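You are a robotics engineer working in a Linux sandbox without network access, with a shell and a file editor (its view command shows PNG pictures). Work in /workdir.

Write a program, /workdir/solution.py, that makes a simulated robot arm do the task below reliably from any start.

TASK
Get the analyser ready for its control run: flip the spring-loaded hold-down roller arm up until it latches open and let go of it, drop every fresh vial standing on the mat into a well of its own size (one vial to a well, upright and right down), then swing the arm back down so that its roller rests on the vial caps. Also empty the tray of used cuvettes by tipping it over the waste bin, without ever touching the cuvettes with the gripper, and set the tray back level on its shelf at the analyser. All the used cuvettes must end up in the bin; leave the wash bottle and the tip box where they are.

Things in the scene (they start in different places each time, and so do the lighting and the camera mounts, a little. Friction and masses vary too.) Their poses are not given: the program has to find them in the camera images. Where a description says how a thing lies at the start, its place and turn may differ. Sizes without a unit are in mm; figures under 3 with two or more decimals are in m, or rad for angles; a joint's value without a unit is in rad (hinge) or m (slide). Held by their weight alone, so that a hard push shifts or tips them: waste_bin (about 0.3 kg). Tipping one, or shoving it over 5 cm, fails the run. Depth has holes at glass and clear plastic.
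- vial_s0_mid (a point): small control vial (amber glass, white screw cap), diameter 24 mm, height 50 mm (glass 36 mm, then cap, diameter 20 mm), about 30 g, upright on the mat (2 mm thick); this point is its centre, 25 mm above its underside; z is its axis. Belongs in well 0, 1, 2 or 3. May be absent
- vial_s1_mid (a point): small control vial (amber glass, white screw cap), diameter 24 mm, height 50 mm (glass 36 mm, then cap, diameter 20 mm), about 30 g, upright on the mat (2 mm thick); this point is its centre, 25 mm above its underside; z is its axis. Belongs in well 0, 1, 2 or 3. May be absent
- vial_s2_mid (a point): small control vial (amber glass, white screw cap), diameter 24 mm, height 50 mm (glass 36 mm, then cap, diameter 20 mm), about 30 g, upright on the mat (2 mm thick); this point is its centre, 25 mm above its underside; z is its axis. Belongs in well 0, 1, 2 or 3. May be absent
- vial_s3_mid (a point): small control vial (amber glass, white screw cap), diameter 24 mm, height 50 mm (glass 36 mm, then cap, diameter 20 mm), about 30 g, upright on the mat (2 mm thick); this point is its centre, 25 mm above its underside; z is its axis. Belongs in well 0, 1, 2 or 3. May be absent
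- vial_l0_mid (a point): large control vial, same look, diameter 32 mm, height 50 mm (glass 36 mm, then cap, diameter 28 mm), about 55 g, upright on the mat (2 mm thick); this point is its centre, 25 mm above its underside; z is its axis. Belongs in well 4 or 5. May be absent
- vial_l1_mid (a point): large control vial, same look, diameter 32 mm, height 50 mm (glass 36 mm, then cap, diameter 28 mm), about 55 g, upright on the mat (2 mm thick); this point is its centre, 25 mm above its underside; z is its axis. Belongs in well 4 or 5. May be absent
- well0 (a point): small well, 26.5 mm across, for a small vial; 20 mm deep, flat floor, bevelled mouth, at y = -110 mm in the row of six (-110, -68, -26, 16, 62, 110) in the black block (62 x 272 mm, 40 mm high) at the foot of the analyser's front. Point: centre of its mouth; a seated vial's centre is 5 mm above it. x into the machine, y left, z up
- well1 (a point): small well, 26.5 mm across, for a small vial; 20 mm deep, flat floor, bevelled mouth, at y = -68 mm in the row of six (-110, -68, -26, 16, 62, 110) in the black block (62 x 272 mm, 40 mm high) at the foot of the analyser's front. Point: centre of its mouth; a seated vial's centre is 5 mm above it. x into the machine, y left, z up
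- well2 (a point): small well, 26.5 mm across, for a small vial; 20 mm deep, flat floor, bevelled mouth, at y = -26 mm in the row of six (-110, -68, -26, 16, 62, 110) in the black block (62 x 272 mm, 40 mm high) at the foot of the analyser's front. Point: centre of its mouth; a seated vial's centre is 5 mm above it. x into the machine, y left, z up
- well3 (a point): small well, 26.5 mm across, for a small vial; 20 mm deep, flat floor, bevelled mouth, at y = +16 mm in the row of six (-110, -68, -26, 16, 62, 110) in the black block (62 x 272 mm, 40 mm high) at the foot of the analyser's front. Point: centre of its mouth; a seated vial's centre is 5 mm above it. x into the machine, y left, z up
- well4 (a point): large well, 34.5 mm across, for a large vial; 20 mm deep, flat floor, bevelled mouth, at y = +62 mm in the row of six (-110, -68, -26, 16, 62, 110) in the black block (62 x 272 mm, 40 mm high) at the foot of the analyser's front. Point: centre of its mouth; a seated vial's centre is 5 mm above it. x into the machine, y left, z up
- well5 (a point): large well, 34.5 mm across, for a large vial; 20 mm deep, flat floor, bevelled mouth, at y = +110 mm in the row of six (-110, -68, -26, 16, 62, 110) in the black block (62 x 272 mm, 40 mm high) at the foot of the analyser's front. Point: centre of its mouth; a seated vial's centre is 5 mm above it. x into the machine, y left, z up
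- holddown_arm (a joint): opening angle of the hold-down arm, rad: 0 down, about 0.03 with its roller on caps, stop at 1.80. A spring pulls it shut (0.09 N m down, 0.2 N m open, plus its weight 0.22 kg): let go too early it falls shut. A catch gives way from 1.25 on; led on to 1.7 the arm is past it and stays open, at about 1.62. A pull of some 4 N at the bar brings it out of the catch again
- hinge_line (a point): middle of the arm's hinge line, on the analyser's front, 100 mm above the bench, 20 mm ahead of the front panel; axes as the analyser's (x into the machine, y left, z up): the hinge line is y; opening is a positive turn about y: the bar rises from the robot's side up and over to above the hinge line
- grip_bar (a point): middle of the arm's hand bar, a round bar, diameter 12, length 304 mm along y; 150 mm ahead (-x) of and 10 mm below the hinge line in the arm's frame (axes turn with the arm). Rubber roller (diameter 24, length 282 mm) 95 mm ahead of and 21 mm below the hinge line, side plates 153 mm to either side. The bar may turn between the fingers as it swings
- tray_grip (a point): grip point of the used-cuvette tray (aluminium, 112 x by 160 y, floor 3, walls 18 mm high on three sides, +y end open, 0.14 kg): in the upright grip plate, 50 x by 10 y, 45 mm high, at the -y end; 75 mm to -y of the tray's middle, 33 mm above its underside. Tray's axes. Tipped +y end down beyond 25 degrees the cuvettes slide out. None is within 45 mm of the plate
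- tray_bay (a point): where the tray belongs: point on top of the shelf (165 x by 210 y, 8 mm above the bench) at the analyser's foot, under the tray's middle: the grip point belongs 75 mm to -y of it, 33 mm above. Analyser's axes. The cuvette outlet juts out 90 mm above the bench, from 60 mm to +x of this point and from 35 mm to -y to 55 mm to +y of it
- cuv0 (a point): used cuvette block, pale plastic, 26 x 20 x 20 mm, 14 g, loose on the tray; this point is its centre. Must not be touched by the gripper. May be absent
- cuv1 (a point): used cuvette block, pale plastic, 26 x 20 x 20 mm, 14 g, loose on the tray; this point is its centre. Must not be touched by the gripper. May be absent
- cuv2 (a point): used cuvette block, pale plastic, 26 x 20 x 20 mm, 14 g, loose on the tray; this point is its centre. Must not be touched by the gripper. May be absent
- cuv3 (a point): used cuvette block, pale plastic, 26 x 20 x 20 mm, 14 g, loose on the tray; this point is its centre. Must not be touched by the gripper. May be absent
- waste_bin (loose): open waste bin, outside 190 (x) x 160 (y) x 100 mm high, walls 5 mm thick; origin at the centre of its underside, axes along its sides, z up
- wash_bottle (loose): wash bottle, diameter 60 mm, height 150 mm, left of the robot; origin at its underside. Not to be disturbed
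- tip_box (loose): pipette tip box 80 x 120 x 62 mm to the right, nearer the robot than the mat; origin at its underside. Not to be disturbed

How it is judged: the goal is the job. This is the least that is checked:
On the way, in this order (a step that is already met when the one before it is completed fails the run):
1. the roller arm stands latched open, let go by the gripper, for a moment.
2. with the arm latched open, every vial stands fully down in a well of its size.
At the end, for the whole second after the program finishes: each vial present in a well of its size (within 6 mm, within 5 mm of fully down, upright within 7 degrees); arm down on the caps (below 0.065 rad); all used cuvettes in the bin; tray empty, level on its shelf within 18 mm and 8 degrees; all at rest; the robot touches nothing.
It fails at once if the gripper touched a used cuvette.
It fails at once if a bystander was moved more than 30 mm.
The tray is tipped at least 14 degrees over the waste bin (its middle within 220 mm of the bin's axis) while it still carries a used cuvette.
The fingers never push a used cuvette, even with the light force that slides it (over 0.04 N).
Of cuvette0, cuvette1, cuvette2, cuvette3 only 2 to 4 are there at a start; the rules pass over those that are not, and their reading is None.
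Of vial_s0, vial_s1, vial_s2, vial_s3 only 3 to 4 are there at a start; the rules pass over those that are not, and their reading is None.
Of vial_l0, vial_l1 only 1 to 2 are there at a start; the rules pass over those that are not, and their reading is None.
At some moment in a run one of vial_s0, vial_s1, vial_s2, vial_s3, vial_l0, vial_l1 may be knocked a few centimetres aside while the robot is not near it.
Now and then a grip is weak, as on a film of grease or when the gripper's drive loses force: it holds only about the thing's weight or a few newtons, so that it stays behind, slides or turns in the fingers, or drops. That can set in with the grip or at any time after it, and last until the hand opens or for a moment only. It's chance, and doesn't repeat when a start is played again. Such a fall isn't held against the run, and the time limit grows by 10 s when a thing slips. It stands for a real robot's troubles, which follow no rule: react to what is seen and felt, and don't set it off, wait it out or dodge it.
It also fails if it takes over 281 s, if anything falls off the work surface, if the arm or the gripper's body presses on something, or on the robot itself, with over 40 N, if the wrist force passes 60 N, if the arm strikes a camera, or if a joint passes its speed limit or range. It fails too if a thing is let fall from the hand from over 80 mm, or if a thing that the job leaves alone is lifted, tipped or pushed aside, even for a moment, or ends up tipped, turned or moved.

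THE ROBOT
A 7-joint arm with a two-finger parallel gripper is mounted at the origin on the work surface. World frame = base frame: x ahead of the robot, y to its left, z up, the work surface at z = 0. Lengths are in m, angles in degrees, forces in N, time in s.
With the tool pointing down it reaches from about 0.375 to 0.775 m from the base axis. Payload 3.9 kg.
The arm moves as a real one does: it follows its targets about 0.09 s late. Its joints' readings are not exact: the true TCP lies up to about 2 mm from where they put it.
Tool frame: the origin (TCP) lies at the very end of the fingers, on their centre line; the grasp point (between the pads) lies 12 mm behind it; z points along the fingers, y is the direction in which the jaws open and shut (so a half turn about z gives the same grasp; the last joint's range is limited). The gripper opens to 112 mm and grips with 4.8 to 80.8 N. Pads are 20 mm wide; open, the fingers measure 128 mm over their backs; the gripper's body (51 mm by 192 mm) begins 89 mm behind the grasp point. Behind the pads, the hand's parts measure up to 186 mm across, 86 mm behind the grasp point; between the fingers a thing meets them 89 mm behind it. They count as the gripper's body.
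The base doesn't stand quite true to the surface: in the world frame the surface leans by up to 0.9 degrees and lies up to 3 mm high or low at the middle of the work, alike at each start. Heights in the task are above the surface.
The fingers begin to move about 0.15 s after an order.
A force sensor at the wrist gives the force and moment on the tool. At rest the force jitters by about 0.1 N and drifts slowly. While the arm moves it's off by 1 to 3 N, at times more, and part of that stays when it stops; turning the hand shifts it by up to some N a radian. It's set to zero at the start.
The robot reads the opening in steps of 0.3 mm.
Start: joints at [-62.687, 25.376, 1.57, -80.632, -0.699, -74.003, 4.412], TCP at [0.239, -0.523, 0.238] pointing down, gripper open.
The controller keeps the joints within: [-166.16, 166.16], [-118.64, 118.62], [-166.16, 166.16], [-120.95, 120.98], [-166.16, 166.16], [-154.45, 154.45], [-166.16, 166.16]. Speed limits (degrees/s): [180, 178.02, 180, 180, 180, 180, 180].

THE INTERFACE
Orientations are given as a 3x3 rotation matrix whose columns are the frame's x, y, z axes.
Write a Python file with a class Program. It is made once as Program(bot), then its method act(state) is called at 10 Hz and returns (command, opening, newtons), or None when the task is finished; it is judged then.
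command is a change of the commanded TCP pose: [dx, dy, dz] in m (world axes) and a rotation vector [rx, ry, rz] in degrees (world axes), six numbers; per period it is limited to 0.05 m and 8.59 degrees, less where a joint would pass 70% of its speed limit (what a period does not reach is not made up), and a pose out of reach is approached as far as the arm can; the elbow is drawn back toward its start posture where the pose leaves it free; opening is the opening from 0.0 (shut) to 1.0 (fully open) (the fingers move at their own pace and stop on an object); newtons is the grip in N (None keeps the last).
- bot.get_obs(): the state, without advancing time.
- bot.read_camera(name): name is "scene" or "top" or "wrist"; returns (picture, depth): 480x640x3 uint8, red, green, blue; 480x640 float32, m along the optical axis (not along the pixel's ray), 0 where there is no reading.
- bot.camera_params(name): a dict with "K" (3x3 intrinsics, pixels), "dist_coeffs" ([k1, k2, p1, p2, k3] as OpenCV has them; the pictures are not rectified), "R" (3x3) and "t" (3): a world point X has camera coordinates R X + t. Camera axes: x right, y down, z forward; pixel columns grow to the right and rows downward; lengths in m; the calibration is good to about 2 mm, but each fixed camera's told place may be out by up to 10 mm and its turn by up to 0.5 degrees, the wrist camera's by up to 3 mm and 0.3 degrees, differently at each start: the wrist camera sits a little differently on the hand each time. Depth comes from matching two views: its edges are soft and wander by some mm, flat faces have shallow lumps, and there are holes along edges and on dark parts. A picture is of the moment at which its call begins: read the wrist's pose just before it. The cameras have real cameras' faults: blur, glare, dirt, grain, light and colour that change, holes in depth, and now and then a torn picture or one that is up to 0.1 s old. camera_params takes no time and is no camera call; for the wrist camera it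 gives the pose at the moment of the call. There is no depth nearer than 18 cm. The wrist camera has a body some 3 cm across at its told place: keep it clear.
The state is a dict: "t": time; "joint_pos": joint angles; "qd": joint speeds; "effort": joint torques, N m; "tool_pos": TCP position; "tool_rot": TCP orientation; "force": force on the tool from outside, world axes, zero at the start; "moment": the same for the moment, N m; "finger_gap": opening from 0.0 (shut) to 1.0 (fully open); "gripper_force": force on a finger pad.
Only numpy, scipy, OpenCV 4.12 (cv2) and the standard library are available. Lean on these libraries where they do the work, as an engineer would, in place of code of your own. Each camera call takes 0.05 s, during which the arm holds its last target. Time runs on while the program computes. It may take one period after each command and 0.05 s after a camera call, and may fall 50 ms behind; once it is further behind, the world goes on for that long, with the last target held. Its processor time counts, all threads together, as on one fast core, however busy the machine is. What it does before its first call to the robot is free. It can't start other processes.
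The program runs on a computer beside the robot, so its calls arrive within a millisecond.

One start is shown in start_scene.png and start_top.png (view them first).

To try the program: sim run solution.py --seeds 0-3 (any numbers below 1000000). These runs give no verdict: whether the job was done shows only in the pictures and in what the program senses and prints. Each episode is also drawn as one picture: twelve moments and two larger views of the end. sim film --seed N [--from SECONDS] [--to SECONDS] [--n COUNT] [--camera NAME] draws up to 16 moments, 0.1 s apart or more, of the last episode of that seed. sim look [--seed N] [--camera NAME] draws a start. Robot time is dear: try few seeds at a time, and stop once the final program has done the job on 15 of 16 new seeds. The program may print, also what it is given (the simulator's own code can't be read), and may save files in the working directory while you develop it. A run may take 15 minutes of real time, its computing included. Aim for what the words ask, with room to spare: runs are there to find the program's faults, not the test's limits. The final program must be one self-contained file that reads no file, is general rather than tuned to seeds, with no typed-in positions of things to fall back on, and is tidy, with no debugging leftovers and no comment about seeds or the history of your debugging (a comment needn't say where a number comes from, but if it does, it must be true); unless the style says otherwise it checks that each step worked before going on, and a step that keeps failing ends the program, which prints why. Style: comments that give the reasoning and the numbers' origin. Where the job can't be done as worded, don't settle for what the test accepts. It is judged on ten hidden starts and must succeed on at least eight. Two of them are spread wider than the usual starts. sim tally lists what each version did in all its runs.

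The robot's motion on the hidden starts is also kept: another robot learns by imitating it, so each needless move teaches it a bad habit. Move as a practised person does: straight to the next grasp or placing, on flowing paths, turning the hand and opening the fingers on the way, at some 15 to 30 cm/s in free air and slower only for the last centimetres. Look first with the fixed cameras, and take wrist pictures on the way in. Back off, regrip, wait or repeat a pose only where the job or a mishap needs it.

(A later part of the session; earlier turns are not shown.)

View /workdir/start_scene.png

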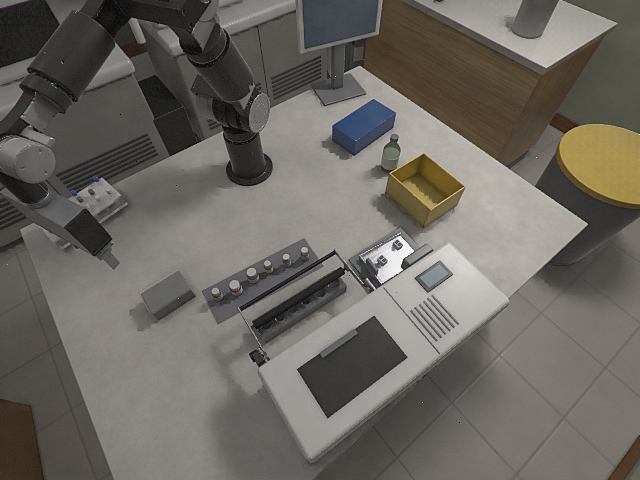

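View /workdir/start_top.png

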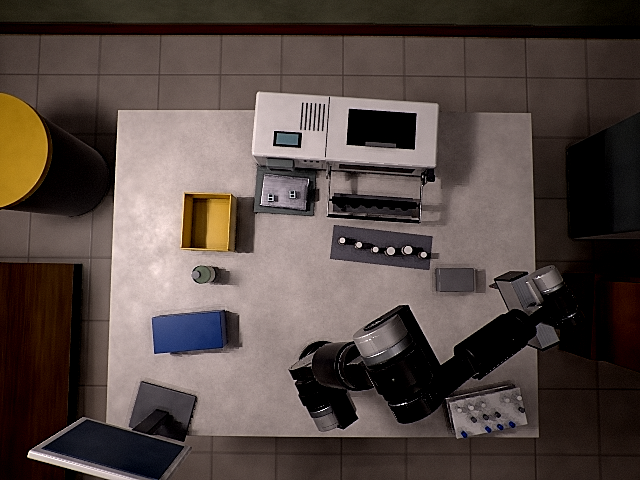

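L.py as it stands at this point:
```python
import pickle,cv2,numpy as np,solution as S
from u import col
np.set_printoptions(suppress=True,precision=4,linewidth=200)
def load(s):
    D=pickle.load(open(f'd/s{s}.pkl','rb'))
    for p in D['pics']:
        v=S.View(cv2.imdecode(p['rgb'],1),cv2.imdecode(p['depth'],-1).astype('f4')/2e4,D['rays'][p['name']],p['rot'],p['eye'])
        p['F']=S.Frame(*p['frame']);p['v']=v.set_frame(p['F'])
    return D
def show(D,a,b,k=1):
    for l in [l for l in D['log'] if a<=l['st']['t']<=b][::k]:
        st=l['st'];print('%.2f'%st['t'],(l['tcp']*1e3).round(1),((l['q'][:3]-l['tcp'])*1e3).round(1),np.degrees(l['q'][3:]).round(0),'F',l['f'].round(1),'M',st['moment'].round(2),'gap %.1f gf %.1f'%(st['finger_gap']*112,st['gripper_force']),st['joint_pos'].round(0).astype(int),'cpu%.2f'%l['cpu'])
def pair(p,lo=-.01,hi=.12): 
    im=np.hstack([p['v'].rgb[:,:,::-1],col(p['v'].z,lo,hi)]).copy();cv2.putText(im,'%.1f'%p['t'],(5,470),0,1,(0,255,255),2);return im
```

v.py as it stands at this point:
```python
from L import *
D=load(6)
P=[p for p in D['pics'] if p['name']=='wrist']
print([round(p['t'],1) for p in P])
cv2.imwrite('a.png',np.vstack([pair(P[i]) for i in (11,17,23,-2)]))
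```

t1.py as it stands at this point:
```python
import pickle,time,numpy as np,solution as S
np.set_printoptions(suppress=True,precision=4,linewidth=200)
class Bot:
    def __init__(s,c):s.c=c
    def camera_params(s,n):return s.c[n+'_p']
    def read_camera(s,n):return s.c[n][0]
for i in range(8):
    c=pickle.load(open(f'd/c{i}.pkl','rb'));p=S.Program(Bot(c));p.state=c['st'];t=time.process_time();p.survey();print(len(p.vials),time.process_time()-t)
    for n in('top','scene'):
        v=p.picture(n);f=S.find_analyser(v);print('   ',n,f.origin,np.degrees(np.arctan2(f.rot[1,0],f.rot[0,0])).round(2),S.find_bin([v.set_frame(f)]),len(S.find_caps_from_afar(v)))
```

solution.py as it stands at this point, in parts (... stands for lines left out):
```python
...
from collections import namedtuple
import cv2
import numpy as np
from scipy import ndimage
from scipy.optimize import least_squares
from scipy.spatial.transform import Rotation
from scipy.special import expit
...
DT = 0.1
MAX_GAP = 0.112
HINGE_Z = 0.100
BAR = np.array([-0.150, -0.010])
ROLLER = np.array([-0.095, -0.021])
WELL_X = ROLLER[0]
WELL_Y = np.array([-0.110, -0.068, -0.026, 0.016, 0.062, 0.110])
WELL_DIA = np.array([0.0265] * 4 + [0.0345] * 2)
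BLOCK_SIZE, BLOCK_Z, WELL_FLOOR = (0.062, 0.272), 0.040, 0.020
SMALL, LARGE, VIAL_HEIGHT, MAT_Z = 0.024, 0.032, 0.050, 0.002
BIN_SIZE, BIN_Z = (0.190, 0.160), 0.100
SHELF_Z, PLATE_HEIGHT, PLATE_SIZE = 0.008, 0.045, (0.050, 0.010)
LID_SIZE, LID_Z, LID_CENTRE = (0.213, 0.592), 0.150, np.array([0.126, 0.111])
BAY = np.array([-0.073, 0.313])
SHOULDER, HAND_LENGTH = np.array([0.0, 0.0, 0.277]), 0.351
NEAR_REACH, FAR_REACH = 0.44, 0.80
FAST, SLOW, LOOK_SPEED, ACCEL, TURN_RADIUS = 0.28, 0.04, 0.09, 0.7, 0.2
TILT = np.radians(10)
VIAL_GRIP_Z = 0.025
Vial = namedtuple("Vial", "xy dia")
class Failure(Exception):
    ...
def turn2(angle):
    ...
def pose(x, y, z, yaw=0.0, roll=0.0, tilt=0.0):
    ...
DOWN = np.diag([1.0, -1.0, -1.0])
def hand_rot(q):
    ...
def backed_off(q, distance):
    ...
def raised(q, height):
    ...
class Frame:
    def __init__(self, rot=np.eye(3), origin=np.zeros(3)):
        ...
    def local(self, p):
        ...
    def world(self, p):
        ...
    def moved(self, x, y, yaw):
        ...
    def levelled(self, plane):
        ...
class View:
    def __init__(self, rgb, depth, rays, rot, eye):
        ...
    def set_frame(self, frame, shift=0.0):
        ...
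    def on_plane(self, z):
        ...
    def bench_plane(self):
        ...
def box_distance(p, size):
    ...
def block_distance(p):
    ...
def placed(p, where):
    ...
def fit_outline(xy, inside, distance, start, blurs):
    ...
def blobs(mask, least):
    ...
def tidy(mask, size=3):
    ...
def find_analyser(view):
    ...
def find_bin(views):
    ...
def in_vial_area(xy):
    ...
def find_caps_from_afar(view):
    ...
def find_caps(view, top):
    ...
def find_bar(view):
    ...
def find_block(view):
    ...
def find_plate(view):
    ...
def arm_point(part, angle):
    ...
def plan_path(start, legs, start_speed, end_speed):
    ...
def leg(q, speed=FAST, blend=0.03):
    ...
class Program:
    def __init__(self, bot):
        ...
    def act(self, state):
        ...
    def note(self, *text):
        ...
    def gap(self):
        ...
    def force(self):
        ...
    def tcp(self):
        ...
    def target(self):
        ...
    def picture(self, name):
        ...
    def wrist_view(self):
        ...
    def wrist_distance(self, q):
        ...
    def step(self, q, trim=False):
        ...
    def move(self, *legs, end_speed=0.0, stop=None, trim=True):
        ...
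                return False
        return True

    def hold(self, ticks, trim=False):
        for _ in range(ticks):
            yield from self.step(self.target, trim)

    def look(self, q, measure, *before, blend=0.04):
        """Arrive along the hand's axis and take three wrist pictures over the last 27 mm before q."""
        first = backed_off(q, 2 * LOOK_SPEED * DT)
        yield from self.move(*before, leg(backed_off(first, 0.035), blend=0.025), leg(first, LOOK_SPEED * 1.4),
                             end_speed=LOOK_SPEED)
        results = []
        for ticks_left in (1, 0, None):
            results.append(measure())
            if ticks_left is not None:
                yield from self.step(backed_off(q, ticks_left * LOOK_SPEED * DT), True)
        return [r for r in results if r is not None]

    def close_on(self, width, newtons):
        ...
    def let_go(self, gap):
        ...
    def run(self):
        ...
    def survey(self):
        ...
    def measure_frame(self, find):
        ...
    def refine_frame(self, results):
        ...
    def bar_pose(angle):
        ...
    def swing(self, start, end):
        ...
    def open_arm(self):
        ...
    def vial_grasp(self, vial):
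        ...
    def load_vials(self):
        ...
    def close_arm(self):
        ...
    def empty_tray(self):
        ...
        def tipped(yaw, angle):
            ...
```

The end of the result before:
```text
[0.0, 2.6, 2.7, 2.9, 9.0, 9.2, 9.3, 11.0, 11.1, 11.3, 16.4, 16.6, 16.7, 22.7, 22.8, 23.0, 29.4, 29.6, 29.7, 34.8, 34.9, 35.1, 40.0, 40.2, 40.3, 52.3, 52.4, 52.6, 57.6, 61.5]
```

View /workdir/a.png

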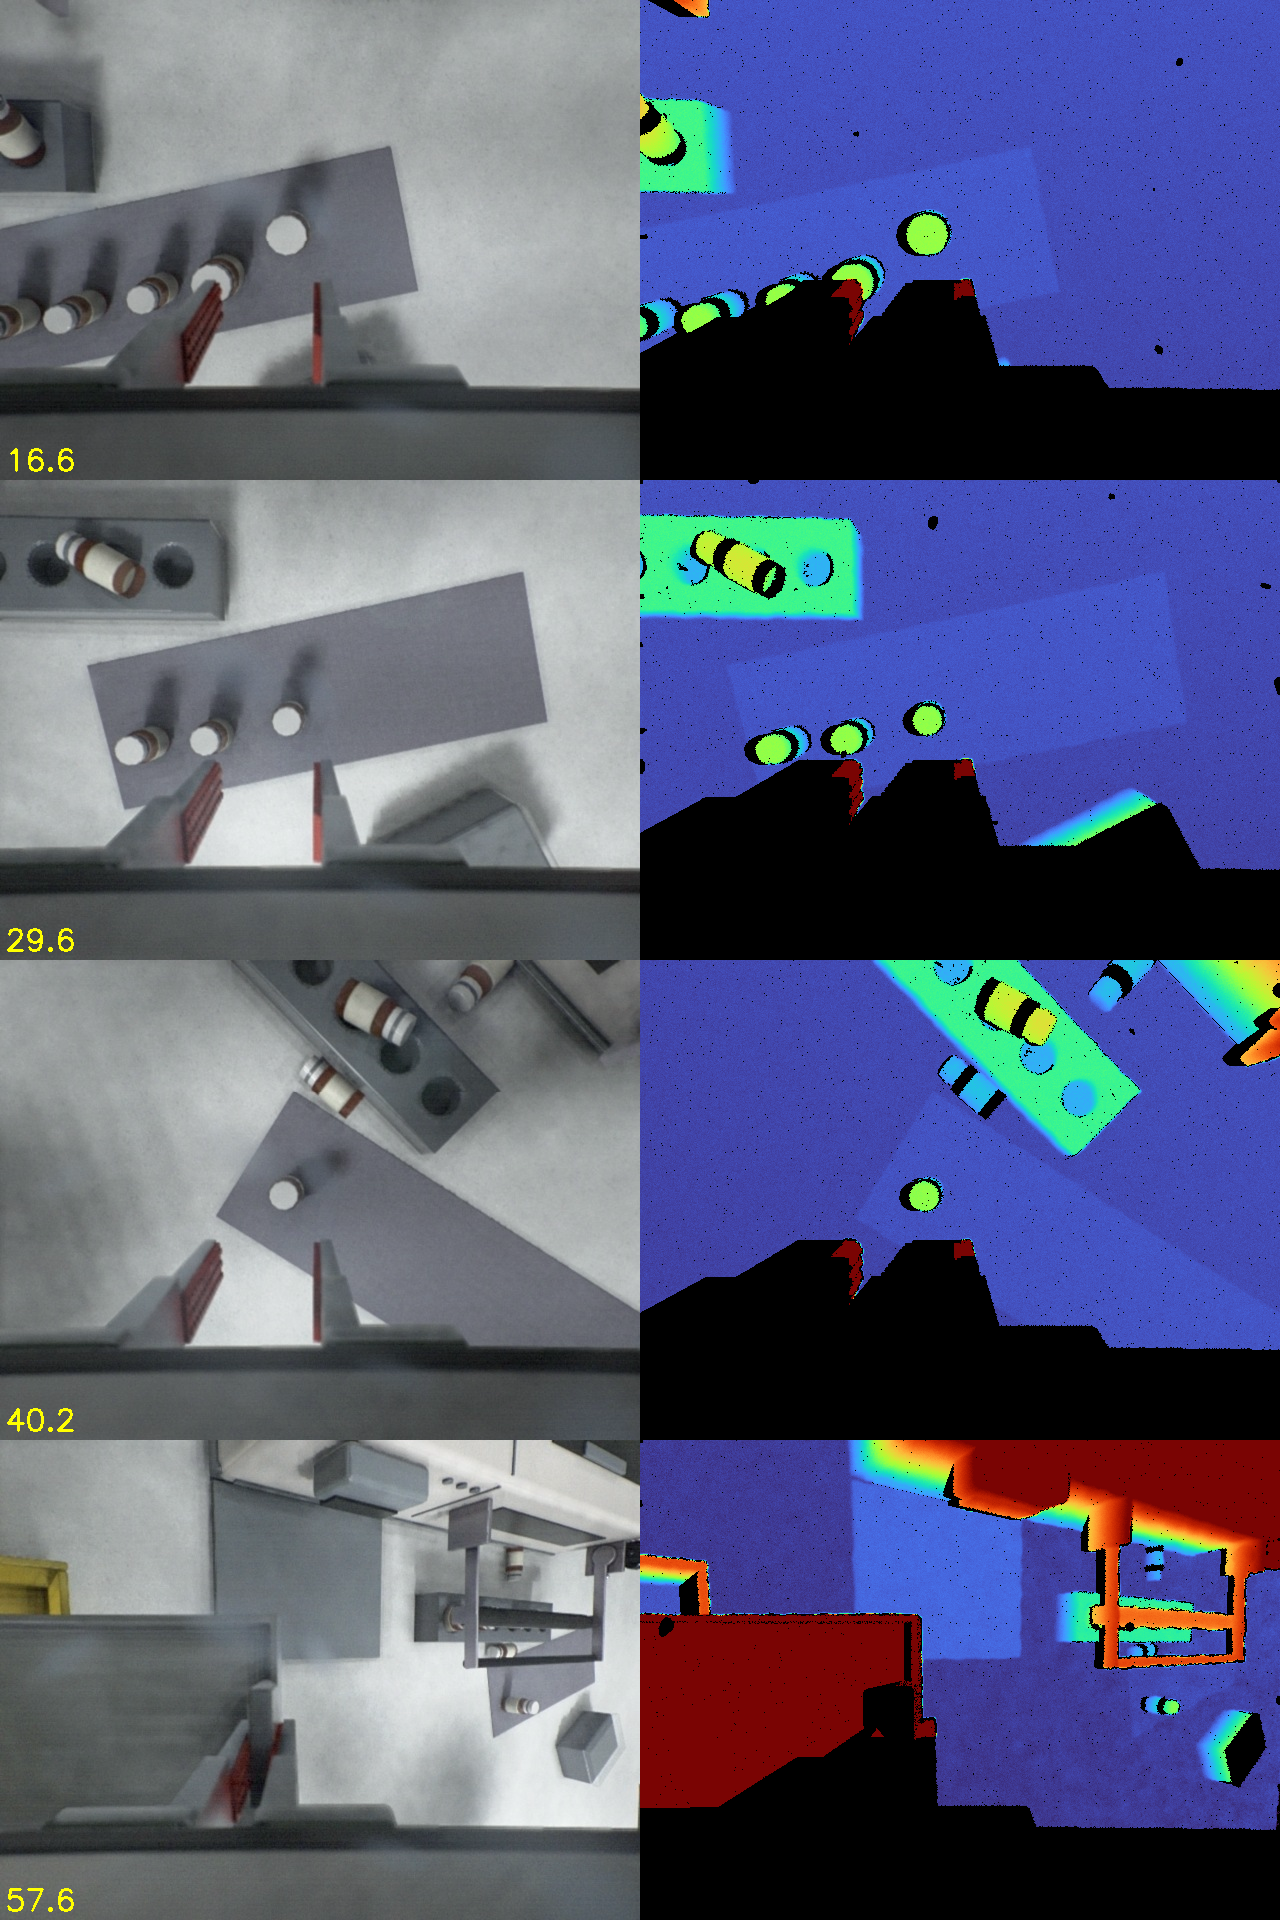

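```bash
cd /workdir; cat > v.py <<'E'
from L import *
D=load(6);show(D,41.2,44.4)
for s in (2,5,6):
    D=load(s)
    print(s,[(round(l['st']['t'],1),round(l['st']['gripper_force'],1),round(l['st']['finger_gap']*112,1)) for l in D['log'] if l['go']==0 and abs(l['st']['gripper_force']-l['grip'])>1.5 and l['st']['gripper_force']>0])
E
python3 v.py; sim film --seed 6 --from 41 --to 44.5 --n 12 --camera wrist
```

```text
41.27 [-220.1  -80.7   26.7] [-0.  -0.8  0.3] [45.  0. 10.] F [-5.1 -3.5 -0.5] M [-0.25  0.31 -0.17] gap 34.1 gf 0.0 [ -27   27    1 -116   17  -34  -83] cpu0.00
41.38 [-219.8  -80.4   26.7] [-0.4 -1.1  0.3] [45.  0. 10.] F [-4.9 -3.6 -0.3] M [-0.25  0.32 -0.19] gap 31.4 gf 0.0 [ -27   27    1 -116   17  -34  -83] cpu0.00
41.48 [-219.6  -80.    26.7] [-0.5 -1.5  0.3] [45.  0. 10.] F [-5.  -3.5 -0.5] M [-0.27  0.33 -0.21] gap 23.5 gf 15.0 [ -27   27    1 -116   17  -34  -83] cpu0.00
41.58 [-219.5  -79.6   26.7] [-0.7 -1.8  3.8] [45.  0. 10.] F [-5.6 -3.7 -0.4] M [-0.26  0.33 -0.2 ] gap 23.5 gf 15.0 [ -27   27    1 -116   17  -34  -83] cpu0.00
41.67 [-219.4  -79.4   26.7] [-0.8 -2.1 14. ] [45.  0. 10.] F [-5.1 -3.3 -0.4] M [-0.22  0.29 -0.19] gap 23.8 gf 1.5 [ -27   27    1 -116   17  -34  -83] cpu0.00
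41.77 [-222.4  -78.6   28.9] [ 2.2 -2.8 28.9] [45.  0. 10.] F [-5.5 -2.6 -0.7] M [-0.23  0.37 -0.16] gap 23.8 gf 0.9 [ -26   27    1 -116   17  -35  -83] cpu0.00
41.88 [-222.8  -79.4   40.8] [ 2.7 -2.1 40.5] [45.  0. 10.] F [-5.  -2.9 -1.3] M [-0.25  0.33 -0.21] gap 19.8 gf 0.8 [ -26   26    1 -116   17  -37  -82] cpu0.00
41.98 [-221.6  -80.5   59.9] [ 4.7  1.5 40.6] [44.  0. 10.] F [-5.4 -3.2 -1.3] M [-0.25  0.32 -0.21] gap 8.9 gf 0.0 [ -26   24    0 -115   16  -39  -81] cpu0.00
42.08 [-219.9  -80.5   82.6] [12.1  8.5 26.7] [41.  0. 10.] F [-6.6 -3.9  0.3] M [-0.26  0.33 -0.18] gap 1.0 gf 0.0 [ -25   22   -1 -114   15  -42  -80] cpu0.00
42.17 [-214.5  -78.   100.6] [20.8 16.8  9.4] [36.  0. 10.] F [-5.4 -3.8  0.3] M [-0.26  0.35 -0.19] gap 0.3 gf 0.0 [ -24   20   -1 -113   15  -44  -77] cpu0.00
42.27 [-204.6  -70.4  108.5] [26.7 21.3  1.5] [30. -0. 10.] F [-5.5 -3.5 -0.9] M [-0.29  0.33 -0.2 ] gap 0.3 gf 0.0 [ -22   20   -2 -112   14  -45  -71] cpu0.00
42.38 [-191.5  -58.5  111.7] [29.2 21.4 -1.7] [24.  0. 10.] F [-4.8 -3.1  0.6] M [-0.19  0.36 -0.19] gap 0.3 gf 0.0 [ -19   20   -3 -111   14  -44  -64] cpu0.00
42.48 [-175.6  -46.2  112.5] [29.  21.2 -2.5] [19.  0. 10.] F [-5.7 -2.6  0.1] M [-0.15  0.36 -0.17] gap 0.3 gf 0.0 [ -15   20   -4 -110   14  -43  -55] cpu0.00
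42.58 [-160.1  -34.   112.4] [29.2 21.  -2.4] [13.  0. 10.] F [-4.5 -1.  -1.3] M [-0.13  0.32 -0.15] gap 0.3 gf 0.0 [ -11   21   -5 -109   13  -43  -47] cpu0.00
42.67 [-144.5  -21.9  112.4] [29.3 21.  -2.4] [ 8.  0. 10.] F [-4.1 -2.2 -0.6] M [-0.1   0.35 -0.14] gap 0.3 gf 0.0 [  -8   22   -7 -108   12  -42  -39] cpu0.00
42.77 [-129.    -9.9  112.4] [26.9 19.  -3.9] [ 3.  0. 10.] F [-3.9 -0.9 -0.2] M [-0.08  0.34 -0.13] gap 0.3 gf 0.0 [  -4   24   -8 -106   12  -42  -30] cpu0.00
42.88 [-113.8    1.8  112. ] [ 19.5  13.3 -12.9] [ 0.  0. 10.] F [-4.3 -1.  -0.6] M [-0.02  0.31 -0.11] gap 0.3 gf 0.0 [  -1   25   -9 -104   11  -42  -22] cpu0.00
42.98 [-101.3   11.4  108.7] [  8.1   4.6 -21.5] [-0.  0. 10.] F [-3.5 -0.3  1. ] M [ 0.01  0.24 -0.1 ] gap 0.3 gf 0.0 [   2   26  -11 -103   11  -41  -16] cpu0.00
43.08 [-94.7  16.8  99.1] [  1.5  -0.8 -21.8] [-0.  0. 10.] F [-4.5  1.6 -1.2] M [ 0.17  0.37 -0.06] gap 0.3 gf 0.0 [   3   28  -11 -103   10  -40  -13] cpu0.00
43.17 [-90.6  15.   89.3] [ -2.6   1.  -19.3] [-0.  0. 10.] F [-3.4 -0.9 -0.3] M [-0.04  0.27 -0.1 ] gap 0.3 gf 0.0 [   3   29  -11 -103   10  -39  -13] cpu0.00
43.27 [-91.5  15.3  78.5] [ -1.7   0.7 -12.2] [-0.  0. 10.] F [-4.4 -0.8 -0.5] M [-0.03  0.34 -0.11] gap 0.3 gf 0.0 [   2   30  -10 -103   10  -38  -13] cpu0.00
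43.38 [-92.8  15.6  70.5] [-0.4  0.4 -7.8] [-0.  0. 10.] F [-3.4 -0.8 -1. ] M [-0.02  0.34 -0.09] gap 0.3 gf 0.0 [   2   30  -10 -104   10  -37  -13] cpu0.00
43.48 [-92.9  14.9  66.3] [-0.3  1.1 -7.1] [-0.  0. 10.] F [-3.6 -0.9 -0.1] M [-0.02  0.31 -0.09] gap 0.3 gf 0.0 [   2   31   -9 -104   10  -36  -12] cpu0.00
43.58 [-92.9  14.3  62.7] [-0.3  1.7 -7.2] [-0.  0. 10.] F [-3.8 -0.6 -0.5] M [-0.02  0.31 -0.08] gap 0.3 gf 0.0 [   1   31   -9 -104   10  -36  -12] cpu0.00
43.67 [-93.   14.2  59. ] [-0.2  1.8 -7. ] [-0.  0. 10.] F [-3.8 -0.5 -0.2] M [-0.01  0.31 -0.1 ] gap 0.3 gf 0.0 [   1   31   -9 -105   10  -35  -12] cpu0.00
43.77 [-93.1  14.1  55.1] [-0.1  1.9 -6.8] [-0.  0. 10.] F [-3.7 -0.3 -0.4] M [-0.02  0.33 -0.1 ] gap 0.3 gf 0.0 [   1   31   -9 -105   10  -35  -12] cpu0.00
43.88 [-93.2  14.1  51.4] [ 0.   1.9 -5.4] [-0.  0. 10.] F [-3.7 -0.1 -0.7] M [-0.    0.33 -0.1 ] gap 0.3 gf 0.0 [   1   32   -8 -105   10  -34  -12] cpu0.00
43.98 [-93.3  14.2  48. ] [ 0.1  1.8 -2. ] [-0.  0. 10.] F [-3.9 -1.1 -0.5] M [-0.01  0.32 -0.08] gap 0.3 gf 0.0 [   1   32   -8 -105   10  -34  -12] cpu0.00
44.08 [-93.5  14.2  46. ] [0.3 1.8 0. ] [-0.  0. 10.] F [-3.5 -1.1 -1.3] M [-0.01  0.31 -0.1 ] gap 0.3 gf 0.0 [   1   32   -8 -105   10  -33  -12] cpu0.00
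44.17 [-93.5  14.1  45.7] [0.3 1.9 0.3] [-0.  0. 10.] F [-3.6 -1.  -0.5] M [-0.02  0.3  -0.09] gap 3.3 gf 0.0 [   0   32   -8 -105   10  -33  -12] cpu0.00
44.27 [-93.6  14.1  45.4] [0.4 1.9 0.6] [-0.  0. 10.] F [-3.4 -0.6 -0.6] M [-0.01  0.3  -0.1 ] gap 13.9 gf 0.0 [   0   32   -8 -105   10  -33  -12] cpu0.00
44.38 [-93.7  14.2  45.1] [0.5 1.8 0.9] [-0.  0. 10.] F [-4.1 -0.7 -0.9] M [-0.01  0.3  -0.09] gap 26.1 gf 0.0 [   0   32   -8 -105   10  -33  -12] cpu0.00
2 []
5 [(28.8, 9.2, 31.4), (28.9, 7.9, 31.7), (29.0, 7.9, 31.7), (29.1, 7.9, 31.7), (29.2, 7.9, 31.7), (29.3, 7.9, 31.7), (29.4, 7.9, 31.7), (29.5, 7.9, 31.7), (29.6, 7.9, 31.7), (29.7, 7.9, 31.7), (29.8, 7.9, 31.7), (29.9, 7.9, 31.7), (30.0, 7.9, 31.7), (30.1, 7.9, 31.7), (30.2, 7.9, 31.7), (30.3, 7.9, 31.7), (30.4, 7.9, 31.7), (30.5, 7.9, 31.7), (30.6, 7.9, 31.7), (30.7, 7.9, 31.7), (30.8, 7.9, 31.7), (30.9, 7.9, 31.7), (31.0, 7.9, 31.7), (31.1, 7.9, 31.7), (31.2, 7.9, 31.7)]
6 [(41.7, 1.5, 23.8), (41.8, 0.9, 23.8), (41.9, 0.8, 19.8)]
picture: /workdir/pics/part_0_6.png
```

```bash
cd /workdir; cat > v.py <<'E'
from L import *
D=load(6)
P=[p for p in D['pics'] if p['name']=='wrist']
v=P[17]['v']
k=(v.z>.05)&(abs(v.x+.095)<.035)&(v.y<-.03)&(v.z<.09)
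p=v.points[k];c=p.mean(0);a=np.linalg.svd(p-c,full_matrices=False)[2][0];s=(p-c)@a;print(c,a)
for b in np.arange(-.03,.035,.002):
    m=(s>b)&(s<b+.002)
    if m.any():print(round(b*1e3),m.sum(),(p[m,2].max()*1e3).round(1), (np.ptp((p[m]-c)@np.cross(a,[0,0,1]))*1e3).round(1))
crop=lambda p,r,c:cv2.resize(np.hstack([p['v'].rgb[r:r+110,c:c+150,::-1],col(p['v'].z,-.01,.1)[r:r+110,c:c+150]]),None,fx=4,fy=4,interpolation=0)
cv2.imwrite('a.png',np.vstack([crop(P[17],30,30),crop(P[23],60,270)]))
# shelf & tray geometry
for s in (0,2,5,6):
    D=load(s);P=[p for p in D['pics'] if p['name']=='wrist']
    for i in(-3,-1):
        v=P[i]['v'];pl=v.bench_plane()
        v.set_frame(P[i]['F']);z=v.z
        b=np.nanmedian(z[(abs(z)<.005)&(abs(v.y-.185)<.015)&(abs(v.x+.08)<.06)])
        sh=S.tidy((z-b>.005)&(z-b<.03)&(v.y>.19)&(v.y<.45)&(v.x<.015),5)
        e=sh&(v.x<-.06)
        top=(abs(z-b-.053)<.006)&(abs(v.y-.235)<.02)&(abs(v.x+.07)<.04)
        w=(z-b>.02)&(z-b<.033)&(v.y>.25)&(v.y<.42)&(v.x<-.005)&(v.x>-.04)
        print(s,'b',round(b,4),'x',np.percentile(v.x[sh],[.2,99.8]),'y',np.percentile(v.y[e],[.3,99.7]),'plate z',np.median(z[top]-b).round(4),v.x[top].mean().round(4),v.y[top].mean().round(4),'wall',np.percentile(z[w]-b,90).round(4),np.percentile(v.y[w],99).round(4))
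E
python3 v.py
```

View /workdir/a.png

```text
[-0.0956 -0.0656  0.0615] [-0.4696 -0.8764  0.1069]
-28 1 50.2 0.0
-26 5 59.4 9.7
-24 63 61.3 18.2
-22 95 62.1 18.0
-20 63 61.8 18.6
-18 92 63.4 20.1
-16 135 62.7 19.1
-14 84 62.1 17.5
-12 24 62.6 13.3
-6 2 52.4 0.3
-4 13 63.2 24.2
-2 93 65.1 23.2
0 111 66.5 23.2
2 113 66.4 22.9
4 118 65.6 23.9
6 115 65.8 23.4
8 123 65.9 22.5
10 106 65.8 23.8
12 121 66.4 23.2
14 116 66.7 24.1
16 120 66.2 23.1
18 22 66.3 16.4
Traceback (most recent call last):
  File "/workdir/v.py", line 16, in <module>
    v=P[i]['v'];pl=v.bench_plane()
      ~^^^
IndexError: list index out of range
```

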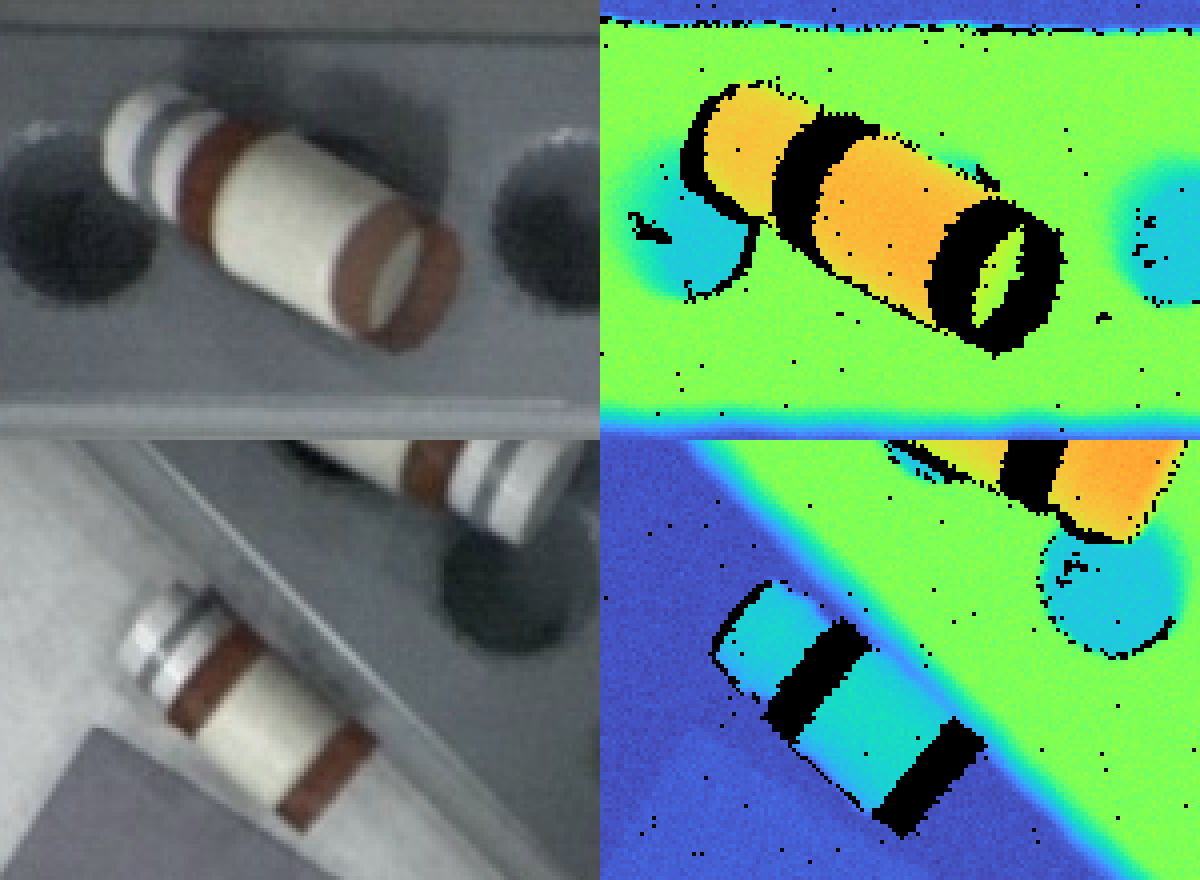

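```bash
cd /workdir; sed -i 's/for s in (0,2,5,6)/for s in (2,5,6)/' v.py; python3 v.py | tail -6; cat > v.py <<'E'
from L import *
import time
# block fit diagnostics across later pictures, bench plane per picture
for s in (2,5,6):
    D=load(s);P=[p for p in D['pics'] if p['name']=='wrist']
    for p in P[4:]:
        v=p['v'];pl=v.bench_plane()
        caps=S.find_caps(v,.07+pl[2]+pl[0]*-.095)
        print(s,round(p['t'],1),pl,[(c.xy*1e3).round(1).tolist() for c in caps])
E
python3 v.py
```

```text
2 b -0.0009 x [nan nan] y [0.2026 0.412 ] plate z 0.0528 -0.0743 0.2348 wall 0.0315 0.3854
2 b -0.0007 x [nan nan] y [0.2028 0.4124] plate z 0.0528 -0.0716 0.2387 wall 0.0263 0.3918
5 b -0.0012 x [nan nan] y [0.204 0.412] plate z 0.0526 -0.0785 0.2318 wall 0.0307 0.3824
5 b -0.001 x [nan nan] y [0.2034 0.412 ] plate z 0.0527 -0.0715 0.239 wall 0.0266 0.3926
6 b -0.0011 x [nan nan] y [0.203  0.4128] plate z 0.0529 -0.0678 0.2336 wall 0.0318 0.3865
6 b -0.001 x [nan nan] y [0.2029 0.4122] plate z 0.053 -0.0715 0.2393 wall 0.0268 0.3934
Traceback (most recent call last):
  File "/workdir/v.py", line 8, in <module>
    caps=S.find_caps(v,.07+pl[2]+pl[0]*-.095)
  File "/workdir/solution.py", line 215, in find_caps
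    outline = cv2.convexHull(xy[pixels])
cv2.error: OpenCV(4.12.0) /io/opencv/modules/imgproc/src/convhull.cpp:143: error: (-215:Assertion failed) total >= 0 && (depth == CV_32F || depth == CV_32S) in function 'convexHull'
```

```bash
cd /workdir; sed -i 's/\.07+pl\[2\]+pl\[0\]\*-.095/float(.07+pl[2]+pl[0]*-.095)/' v.py; cat >> v.py <<'E'
for s in (2,5,6):
    D=load(s);P=[p for p in D['pics'] if p['name']=='wrist']
    v=P[-1]['v'];z=v.z
    k=(z>.004)&(z<.012)&(v.y>.207)&(v.y<.222)
    print(np.percentile(v.x[k],[.5,99.5]), 'panel',np.median(v.x[(z>.03)&(z<.08)&(v.x>0)&(v.y>.18)&(v.y<.25)]), 'outlet',np.percentile(v.x[(z>.09)&(z<.15)&(v.y>.28)&(v.y<.35)],1))
    k=(z>.004)&(z<.012)&(v.y>.395)&(v.y<.41);print(np.percentile(v.x[k],[1,99.5]))
    v=P[-2]['v'];k=S.tidy((v.z>.004)&(v.z<.012)&(v.y>.22)&(v.y<.4)&(v.x<0.03));print(np.percentile(v.x[k],[.5,99.5]))
E
python3 v.py
```

```text
2 8.8 [-0.002   0.0017 -0.0006] []
2 8.9 [-0.0024  0.0015 -0.0006] []
2 9.1 [-0.0025  0.0016 -0.0006] []
2 10.1 [0.0027 0.0029 0.0014] []
2 10.2 [0.0025 0.0031 0.0014] []
2 10.3 [0.0022 0.0032 0.0014] []
2 15.4 [0.0024 0.0009 0.0009] [[-96.2, -108.8]]
2 15.6 [0.0019 0.001  0.0008] [[-96.3, -108.8]]
2 15.7 [0.0019 0.001  0.0009] [[-96.3, -109.0]]
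2 20.9 [ 0.0041 -0.0005  0.0009] [[-97.1, -67.8], [-96.6, -108.0]]
2 21.1 [ 0.0038 -0.0008  0.0009] [[-97.1, -68.1], [-96.5, -108.1]]
2 21.2 [ 0.0038 -0.0007  0.0009] [[-97.3, -67.7], [-96.4, -108.0]]
2 26.8 [ 0.0033 -0.0018  0.0004] [[-97.9, -23.6], [-97.3, -65.5]]
2 26.9 [ 0.0033 -0.002   0.0005] [[-97.8, -24.2]]
2 27.1 [ 0.0031 -0.0023  0.0005] [[-97.8, -23.5]]
2 39.0 [-0.0047 -0.0032 -0.0004] []
2 39.1 [-0.0043 -0.0033 -0.0003] []
2 39.2 [-0.0035  0.007  -0.0007] []
2 44.5 [ 0.0043 -0.0049  0.0011] []
2 48.5 [ 0.0032  0.0253 -0.0006] []
5 8.9 [-0.0044  0.0021 -0.001 ] []
5 9.1 [-0.0047  0.0023 -0.001 ] []
5 9.2 [-0.0053  0.002  -0.0011] []
5 10.5 [0.0025 0.004  0.0022] []
5 10.6 [0.0022 0.0041 0.0021] []
5 10.8 [0.0022 0.0042 0.0021] []
5 15.9 [0.0016 0.0022 0.0011] [[-96.7, -110.2]]
5 16.1 [0.001  0.0021 0.001 ] [[-96.9, -110.6]]
5 16.2 [0.0005 0.0025 0.001 ] [[-97.8, -110.5]]
5 21.3 [ 0.0009 -0.0007  0.0004] [[-96.2, -67.4], [-96.8, -109.5]]
5 21.4 [-0.     -0.001   0.0003] [[-96.5, -67.5], [-97.0, -109.6]]
5 21.6 [-0.0004 -0.0014  0.0002] [[-96.6, -67.6], [-97.2, -109.5]]
5 27.1 [ 0.0034 -0.0012  0.0006] [[-98.3, -26.8], [-97.0, -66.5], [-97.8, -108.6]]
5 27.3 [ 0.0033 -0.0019  0.0006] [[-98.4, -26.9], [-96.8, -66.5], [-98.0, -108.4]]
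5 27.4 [ 0.003  -0.0021  0.0005] [[-98.2, -27.0], [-96.9, -66.5], [-97.9, -108.4]]
5 33.6 [ 0.0034 -0.001   0.0004] [[-98.9, 61.0], [-98.4, -25.9]]
5 33.7 [ 0.0034 -0.0015  0.0003] [[-98.9, 61.6], [-98.7, -25.9]]
5 33.9 [ 0.0032 -0.0018  0.0002] [[-99.0, 61.3], [-98.7, -24.6]]
5 46.0 [ 0.0001 -0.0014 -0.0007] []
5 46.2 [ 0.0032  0.0005 -0.0007] []
5 46.3 [ 0.0087  0.0143 -0.0011] []
5 51.4 [ 0.0046 -0.0034  0.0002] []
5 55.2 [ 0.009   0.0306 -0.0013] []
6 9.0 [-0.0087  0.0027 -0.0013] []
6 9.2 [-0.0088  0.0026 -0.0012] []
6 9.3 [-0.0094  0.0024 -0.0013] []
6 11.0 [0.0036 0.0037 0.0033] []
6 11.1 [0.0031 0.0039 0.0033] []
6 11.3 [0.0033 0.0037 0.0032] []
6 16.4 [0.003  0.0039 0.0029] []
6 16.6 [0.0026 0.0037 0.0029] []
6 16.7 [0.0026 0.0038 0.0029] []
6 22.7 [0.0061 0.0035 0.0028] []
6 22.8 [0.0056 0.0036 0.0028] []
6 23.0 [0.0055 0.0033 0.0027] []
6 29.4 [0.0045 0.0018 0.002 ] []
6 29.6 [0.0045 0.0017 0.002 ] []
6 29.7 [0.0041 0.0017 0.002 ] []
6 34.8 [0.0047 0.     0.0014] []
6 34.9 [ 0.0047 -0.0005  0.0014] []
6 35.1 [ 0.0042 -0.0008  0.0013] []
6 40.0 [ 0.0021 -0.0043  0.0003] []
6 40.2 [ 0.0019 -0.0048  0.0003] []
6 40.3 [ 0.0015 -0.005   0.0002] []
6 52.3 [ 0.0023 -0.0005 -0.0008] []
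6 52.4 [ 0.0055  0.0042 -0.0009] []
6 52.6 [ 0.0093  0.019  -0.0013] []
6 57.6 [ 0.0039 -0.0026 -0.0013] []
6 61.5 [ 0.015   0.0309 -0.0009] []
[-0.142   0.0161] panel 0.018512081 outlet -0.0146761015
[-0.1434 -0.0051]
[nan nan]
[-0.1412  0.0152] panel 0.018818256 outlet -0.014555332
[-0.1391 -0.0034]
[nan nan]
[-0.1409  0.0172] panel 0.01959528 outlet -0.0139233265
[-0.1427 -0.0035]
[nan nan]
```

```bash
cd /workdir; cat > solution.py <<'E'
"""Get the analyser ready: open the roller arm, load the vials, close the arm, empty the tray.

All planning is done in the analyser's frame: origin on the bench under the middle of the hinge
line, x into the machine, y left, z normal to the bench.  The fixed cameras place that frame to
about a centimetre; wrist pictures taken on the way to each grasp supply the last millimetres.

A hand pose is six numbers: the TCP's x, y, z, then yaw, roll and tilt (see hand_rot).
The job is one generator that yields a command per control period.  Units: m, rad, N, s.
"""
from collections import namedtuple
from itertools import product

import cv2
import numpy as np
from scipy import ndimage
from scipy.optimize import least_squares
from scipy.spatial.transform import Rotation
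from scipy.special import expit

cv2.setNumThreads(1)  # processor time counts for all threads together, so more of them gain nothing

# ---- Sizes from the task description ----
DT, MAX_GAP = 0.1, 0.112
HINGE_Z, PANEL_X = 0.100, 0.020
BAR, BAR_DIA = np.array([-0.150, -0.010]), 0.012  # x, z from the hinge line with the arm down
ROLLER_X = -0.095
LATCHED, PAST_CATCH, ON_CAPS = 1.62, 1.72, 0.035  # the catch is passed at 1.70, the stop is at 1.80
WELL_X = ROLLER_X                                 # the roller comes down on the row of wells
WELL_Y = np.array([-0.110, -0.068, -0.026, 0.016, 0.062, 0.110])
SMALL, LARGE, VIAL_HEIGHT, MAT_Z = 0.024, 0.032, 0.050, 0.002
WELL_FOR = np.array([SMALL] * 4 + [LARGE] * 2)    # each well is 2.5 mm wider than its vial
BLOCK_SIZE, BLOCK_Z, WELL_FLOOR = (0.062, 0.272), 0.040, 0.020
BIN_SIZE, BIN_Z = (0.190, 0.160), 0.100
SHELF_Z, PLATE_SIZE, PLATE_HEIGHT = 0.008, (0.050, 0.010), 0.045
PLATE_TO_MIDDLE, PLATE_TO_LIP = 0.075, 0.155

# ---- The analyser's own build, measured in depth pictures, in its frame ----
LID_SIZE, LID_Z, LID_CENTRE = (0.213, 0.592), 0.150, np.array([0.126, 0.111])
BAY = np.array([-0.074, 0.308])

# ---- The robot: link lengths fitted to its joint readings ----
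SHOULDER = np.array([0.0, 0.0, 0.277])
UPPER_ARM, FOREARM, HAND_LENGTH = 0.466, 0.387, 0.351
# Shoulder-to-wrist distance: the elbow meets its limit at 0.425 and is straight at 0.85.
NEAR_REACH, FAR_REACH = 0.435, 0.81
# Gripper body, wrist camera and wrist as (centre, size) boxes in the tool frame.
HAND_BOXES = [((0, 0, -0.150), (0.051, 0.192, 0.100)),
              ((0.079, 0.023, -0.190), (0.040, 0.040, 0.040)),
              ((0, 0, -0.300), (0.110, 0.110, 0.200))]

# ---- Choices ----
FAST, NEAR, LOOK_SPEED, SLOW = 0.28, 0.12, 0.09, 0.04
ACCEL = 0.7        # far below the 0.3 g or so that would slide cuvettes on the tray
TURN_RADIUS = 0.2  # a turn counts as travel at this radius, so FAST is also 80 degrees/s
# The camera stands 79 mm ahead of the fingers and 190 mm up: over a well an upright hand would
# put it on the open arm's bar.  Leaning the hand back by 10 degrees leaves some 25 mm between them.
TILT = np.radians(10)
CARRY_Z = 0.108        # a held vial's centre: its base then clears seated caps (70 mm) by 13 mm
TRAY_GRIP_Z = 0.012    # finger tips above the tray's underside: deep, as the pads bear its moment
TIP_ANGLE = np.radians(35)  # 10 degrees more than the cuvettes need
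# Grip forces, and the pad force below which a grip is not trusted.  Vial and bar are held lightly
# so that they give in the fingers rather than jam; the tray hangs 75 mm out from its plate.
Grip = namedtuple("Grip", "newtons least")
VIAL_GRIP, BAR_GRIP, TRAY_GRIP = Grip(15.0, 4.0), Grip(15.0, 6.0), Grip(70.0, 25.0)
TRIES = 4

UP = np.array([0.0, 0.0, 1.0])
DOWN = np.diag([1.0, -1.0, -1.0])
Vial = namedtuple("Vial", "centre dia axis", defaults=(UP,))  # the axis points to the cap
Leg = namedtuple("Leg", "goal speed blend", defaults=(FAST, 0.03))


class Failure(Exception):
    """A step cannot be done; the program stops and prints the reason."""


# ======================================== Geometry ========================================

def turn2(angle):
    return np.array([[np.cos(angle), -np.sin(angle)], [np.sin(angle), np.cos(angle)]])


def pose(x, y, z, yaw=0.0, roll=0.0, tilt=0.0):
    return np.array([x, y, z, yaw, roll, tilt], float)


def hand_rot(q):
    """With all angles 0 the hand points down, jaws along y, camera towards +x.

    Roll turns it about x; tilt leans it back about the jaws' axis, away from the camera's side.
    """
    return Rotation.from_euler("ZXY", [q[3], q[4], -q[5]]).as_matrix() @ DOWN


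def backed_off(q, distance):
    return q - pose(*hand_rot(q)[:, 2] * distance)


def raised(q, height):
    return q + pose(0, 0, height)


def at_height(q, z):
    return raised(q, z - q[2])


def box_distance(p, size):
    """Signed distance of points from a box centred on the origin."""
    d = np.abs(p) - np.divide(size, 2)
    return np.linalg.norm(np.maximum(d, 0), axis=-1) + np.minimum(d.max(axis=-1), 0)


def placed(xy, where):
    """Points as seen from a thing lying at where = (x, y, yaw)."""
    return (xy - where[:2]) @ turn2(where[2])


class Frame:
    """A frame given by its rotation and origin in the world."""

    def __init__(self, rot=np.eye(3), origin=np.zeros(3)):
        self.rot, self.origin = rot, origin

    def local(self, p):
        return (p - self.origin) @ self.rot

    def world(self, p):
        return p @ self.rot.T + self.origin

    def moved(self, x, y, yaw):
        return Frame(self.rot @ Rotation.from_euler("z", yaw).as_matrix(), self.world(np.array([x, y, 0])))

    def levelled(self, plane):
        """The frame laid into the nearly level plane z = a x + b y + c."""
        a, b, c = plane
        return Frame(self.rot @ Rotation.from_rotvec([b, -a, 0]).as_matrix(), self.world(c * UP))


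def box_points(low, high, spacing):
    axes = [np.linspace(a, b, int((b - a) / spacing) + 2) for a, b in zip(low, high)]
    return np.stack(np.meshgrid(*axes), axis=-1).reshape(-1, 3)


# What the hand must keep clear of while the arm is open: block, casing, outlet, shelf with tray, arm.
ANALYSER_POINTS = np.vstack([
    box_points((WELL_X - 0.031, -0.136, 0.010), (WELL_X + 0.031, 0.136, BLOCK_Z), 0.009),
    box_points((PANEL_X, -0.185, 0.030), (0.120, 0.407, LID_Z), 0.018),
    box_points((BAY[0] + 0.060, BAY[1] - 0.035, 0.090), (PANEL_X, BAY[1] + 0.055, LID_Z), 0.018),
    box_points((BAY[0] - 0.070, BAY[1] - 0.090, 0.010), (0.0, BAY[1] + 0.100, 0.055), 0.018),
    box_points((-0.030, -0.165, 0.180), (0.005, 0.165, 0.256), 0.018),
    box_points((-0.025, -0.195, 0.075), (PANEL_X, -0.150, 0.180), 0.018),
    box_points((-0.025, 0.150, 0.075), (PANEL_X, 0.170, 0.180), 0.018)])


def vial_points(vial):
    """Points on a vial's surface; one of unknown size is taken to be large."""
    radius = (vial.dia or LARGE) / 2
    rings = [(radius, -0.020), (radius, -0.005), (radius, 0.011), (radius - 0.002, 0.025)]
    points = [[r * np.cos(a), r * np.sin(a), z] for r, z in rings for a in np.arange(16) * np.pi / 8]
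    return vial.centre + Rotation.align_vectors(vial.axis, UP)[0].apply(points)


def hand_clearance(q, gap, points):
    """Distance from the hand to the nearest point.  The fingers thicken away from their tips."""
    p = (points - q[:3]) @ hand_rot(q)
    fingers = [((0, side * (gap + thick) / 2, z), (width, thick, length)) for side in (-1, 1)
               for z, width, thick, length in ((-0.013, 0.020, 0.009, 0.026), (-0.063, 0.024, 0.014, 0.074))]
    return min(box_distance(p - centre, size).min() for centre, size in fingers + HAND_BOXES)


def bar_pose(angle, depth):
    """The upright hand across the bar, its tips reaching depth past the bar's axis."""
    x, z = turn2(-angle) @ BAR
    return pose(x, 0, HINGE_Z + z - depth, -np.pi / 2)


def plan_path(start, legs, start_speed, end_speed):
    """One pose per period along straight legs with rounded corners, within speed and ACCEL limits."""
    scale = np.array([1, 1, 1] + [TURN_RADIUS] * 3)
    corners = [leg.goal * scale for leg in legs]
    points, limits = [start * scale], [start_speed]
    for leg, corner, following in zip(legs, corners, corners[1:] + corners[-1:]):
        back, onward = points[-1] - corner, following - corner
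        length, next_length = np.linalg.norm(back) + 1e-9, np.linalg.norm(onward) + 1e-9
        after = min(leg.blend, next_length / 2)
        before = min(leg.blend, length) if after > 1e-4 else 0.0
        enter, leave = corner + back * before / length, corner + onward * after / next_length
        points += list(np.linspace(points[-1], enter, int((length - before) / 0.001) + 2)[1:])
        if before:
            u = np.linspace(0, 1, int((before + after) / 0.001) + 2)[1:, None]
            points += list((1 - u) ** 2 * enter + 2 * u * (1 - u) * corner + u ** 2 * leave)
        limits += [leg.speed] * (len(points) - len(limits))
    keep = np.r_[True, np.linalg.norm(np.diff(points, axis=0), axis=1) > 1e-7]
    points, limits = np.array(points)[keep], np.array(limits)[keep]
    if len(points) < 3:
        return [legs[-1].goal]
    step = np.linalg.norm(np.diff(points, axis=0), axis=1)
    heading = np.diff(points, axis=0) / step[:, None]
    bend = np.linalg.norm(np.diff(heading, axis=0), axis=1) / np.maximum(step[1:], 0.001)
    limits[1:-1] = np.minimum(limits[1:-1], np.maximum(np.sqrt(1.5 * ACCEL / (bend + 1e-9)), SLOW))
    limits[-1] = end_speed
    # Speed squared may change by at most 2 * ACCEL * distance: one pass forwards, one backwards.
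    s = 2 * ACCEL * np.r_[0, np.cumsum(step)]
    speed = np.sqrt(np.minimum(np.minimum.accumulate(limits ** 2 - s) + s,
                               np.minimum.accumulate((limits ** 2 + s)[::-1])[::-1] - s).clip(0))
    t = np.r_[0, np.cumsum(2 * step / (speed[1:] + speed[:-1]))]
    ticks = np.linspace(0, t[-1], max(1, int(np.ceil(t[-1] / DT - 0.2))) + 1)[1:]
    return np.column_stack([np.interp(ticks, t, column) for column in points.T]) / scale


# ======================================= Perception =======================================

class View:
    """One picture with a 3-D point per pixel (NaN where depth has a hole) in a chosen frame."""

    def __init__(self, rgb, depth, rays, rot, eye):
        self.rgb, self.rays, self.rot, self.eye = rgb, rays, rot, eye
        self.depth = np.where(depth > 0, depth, np.nan)

    def set_frame(self, frame):
        self.dirs = self.rays @ (self.rot @ frame.rot).astype(np.float32)
        self.origin = frame.local(self.eye).astype(np.float32)
        self.points = self.origin + self.dirs * self.depth[..., None]
        self.x, self.y, self.z = np.moveaxis(self.points, -1, 0)
        return self

    def shift(self, offset):
        self.origin += offset
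        self.points += offset

    def on_plane(self, z):
        """Where each pixel's ray meets the level plane at height z: defined even in depth holes."""
        return self.origin[:2] + self.dirs[..., :2] * ((np.float32(z) - self.origin[2]) / self.dirs[..., 2:])

    def bench_plane(self):
        """Plane of the bench.  The band narrows until even the 2 mm mat is left out."""
        p = self.points[::6, ::6].reshape(-1, 3)
        p = p[np.abs(p[:, 2]) < 0.035]
        if len(p) < 200:
            return None
        design = np.c_[p[:, :2], np.ones(len(p))]
        plane = np.array([0, 0, np.median(p[:, 2])])
        for band in (0.015, 0.008, 0.005, 0.003, 0.002, 0.0012, 0.001, 0.001):
            near = np.abs(design @ plane - p[:, 2]) < band
            plane = np.linalg.lstsq(design[near], p[near, 2], rcond=None)[0]
        return plane


def morph(mask, operation, size):
    return cv2.morphologyEx(mask.astype(np.uint8), operation, np.ones((size, size), np.uint8)) > 0


def tidy(mask, size=3):
    return morph(morph(mask, cv2.MORPH_CLOSE, size), cv2.MORPH_OPEN, size)


def blobs(mask, least, bridge=1):
    """Pixel indices of the mask's groups, largest first; gaps narrower than bridge don't part them."""
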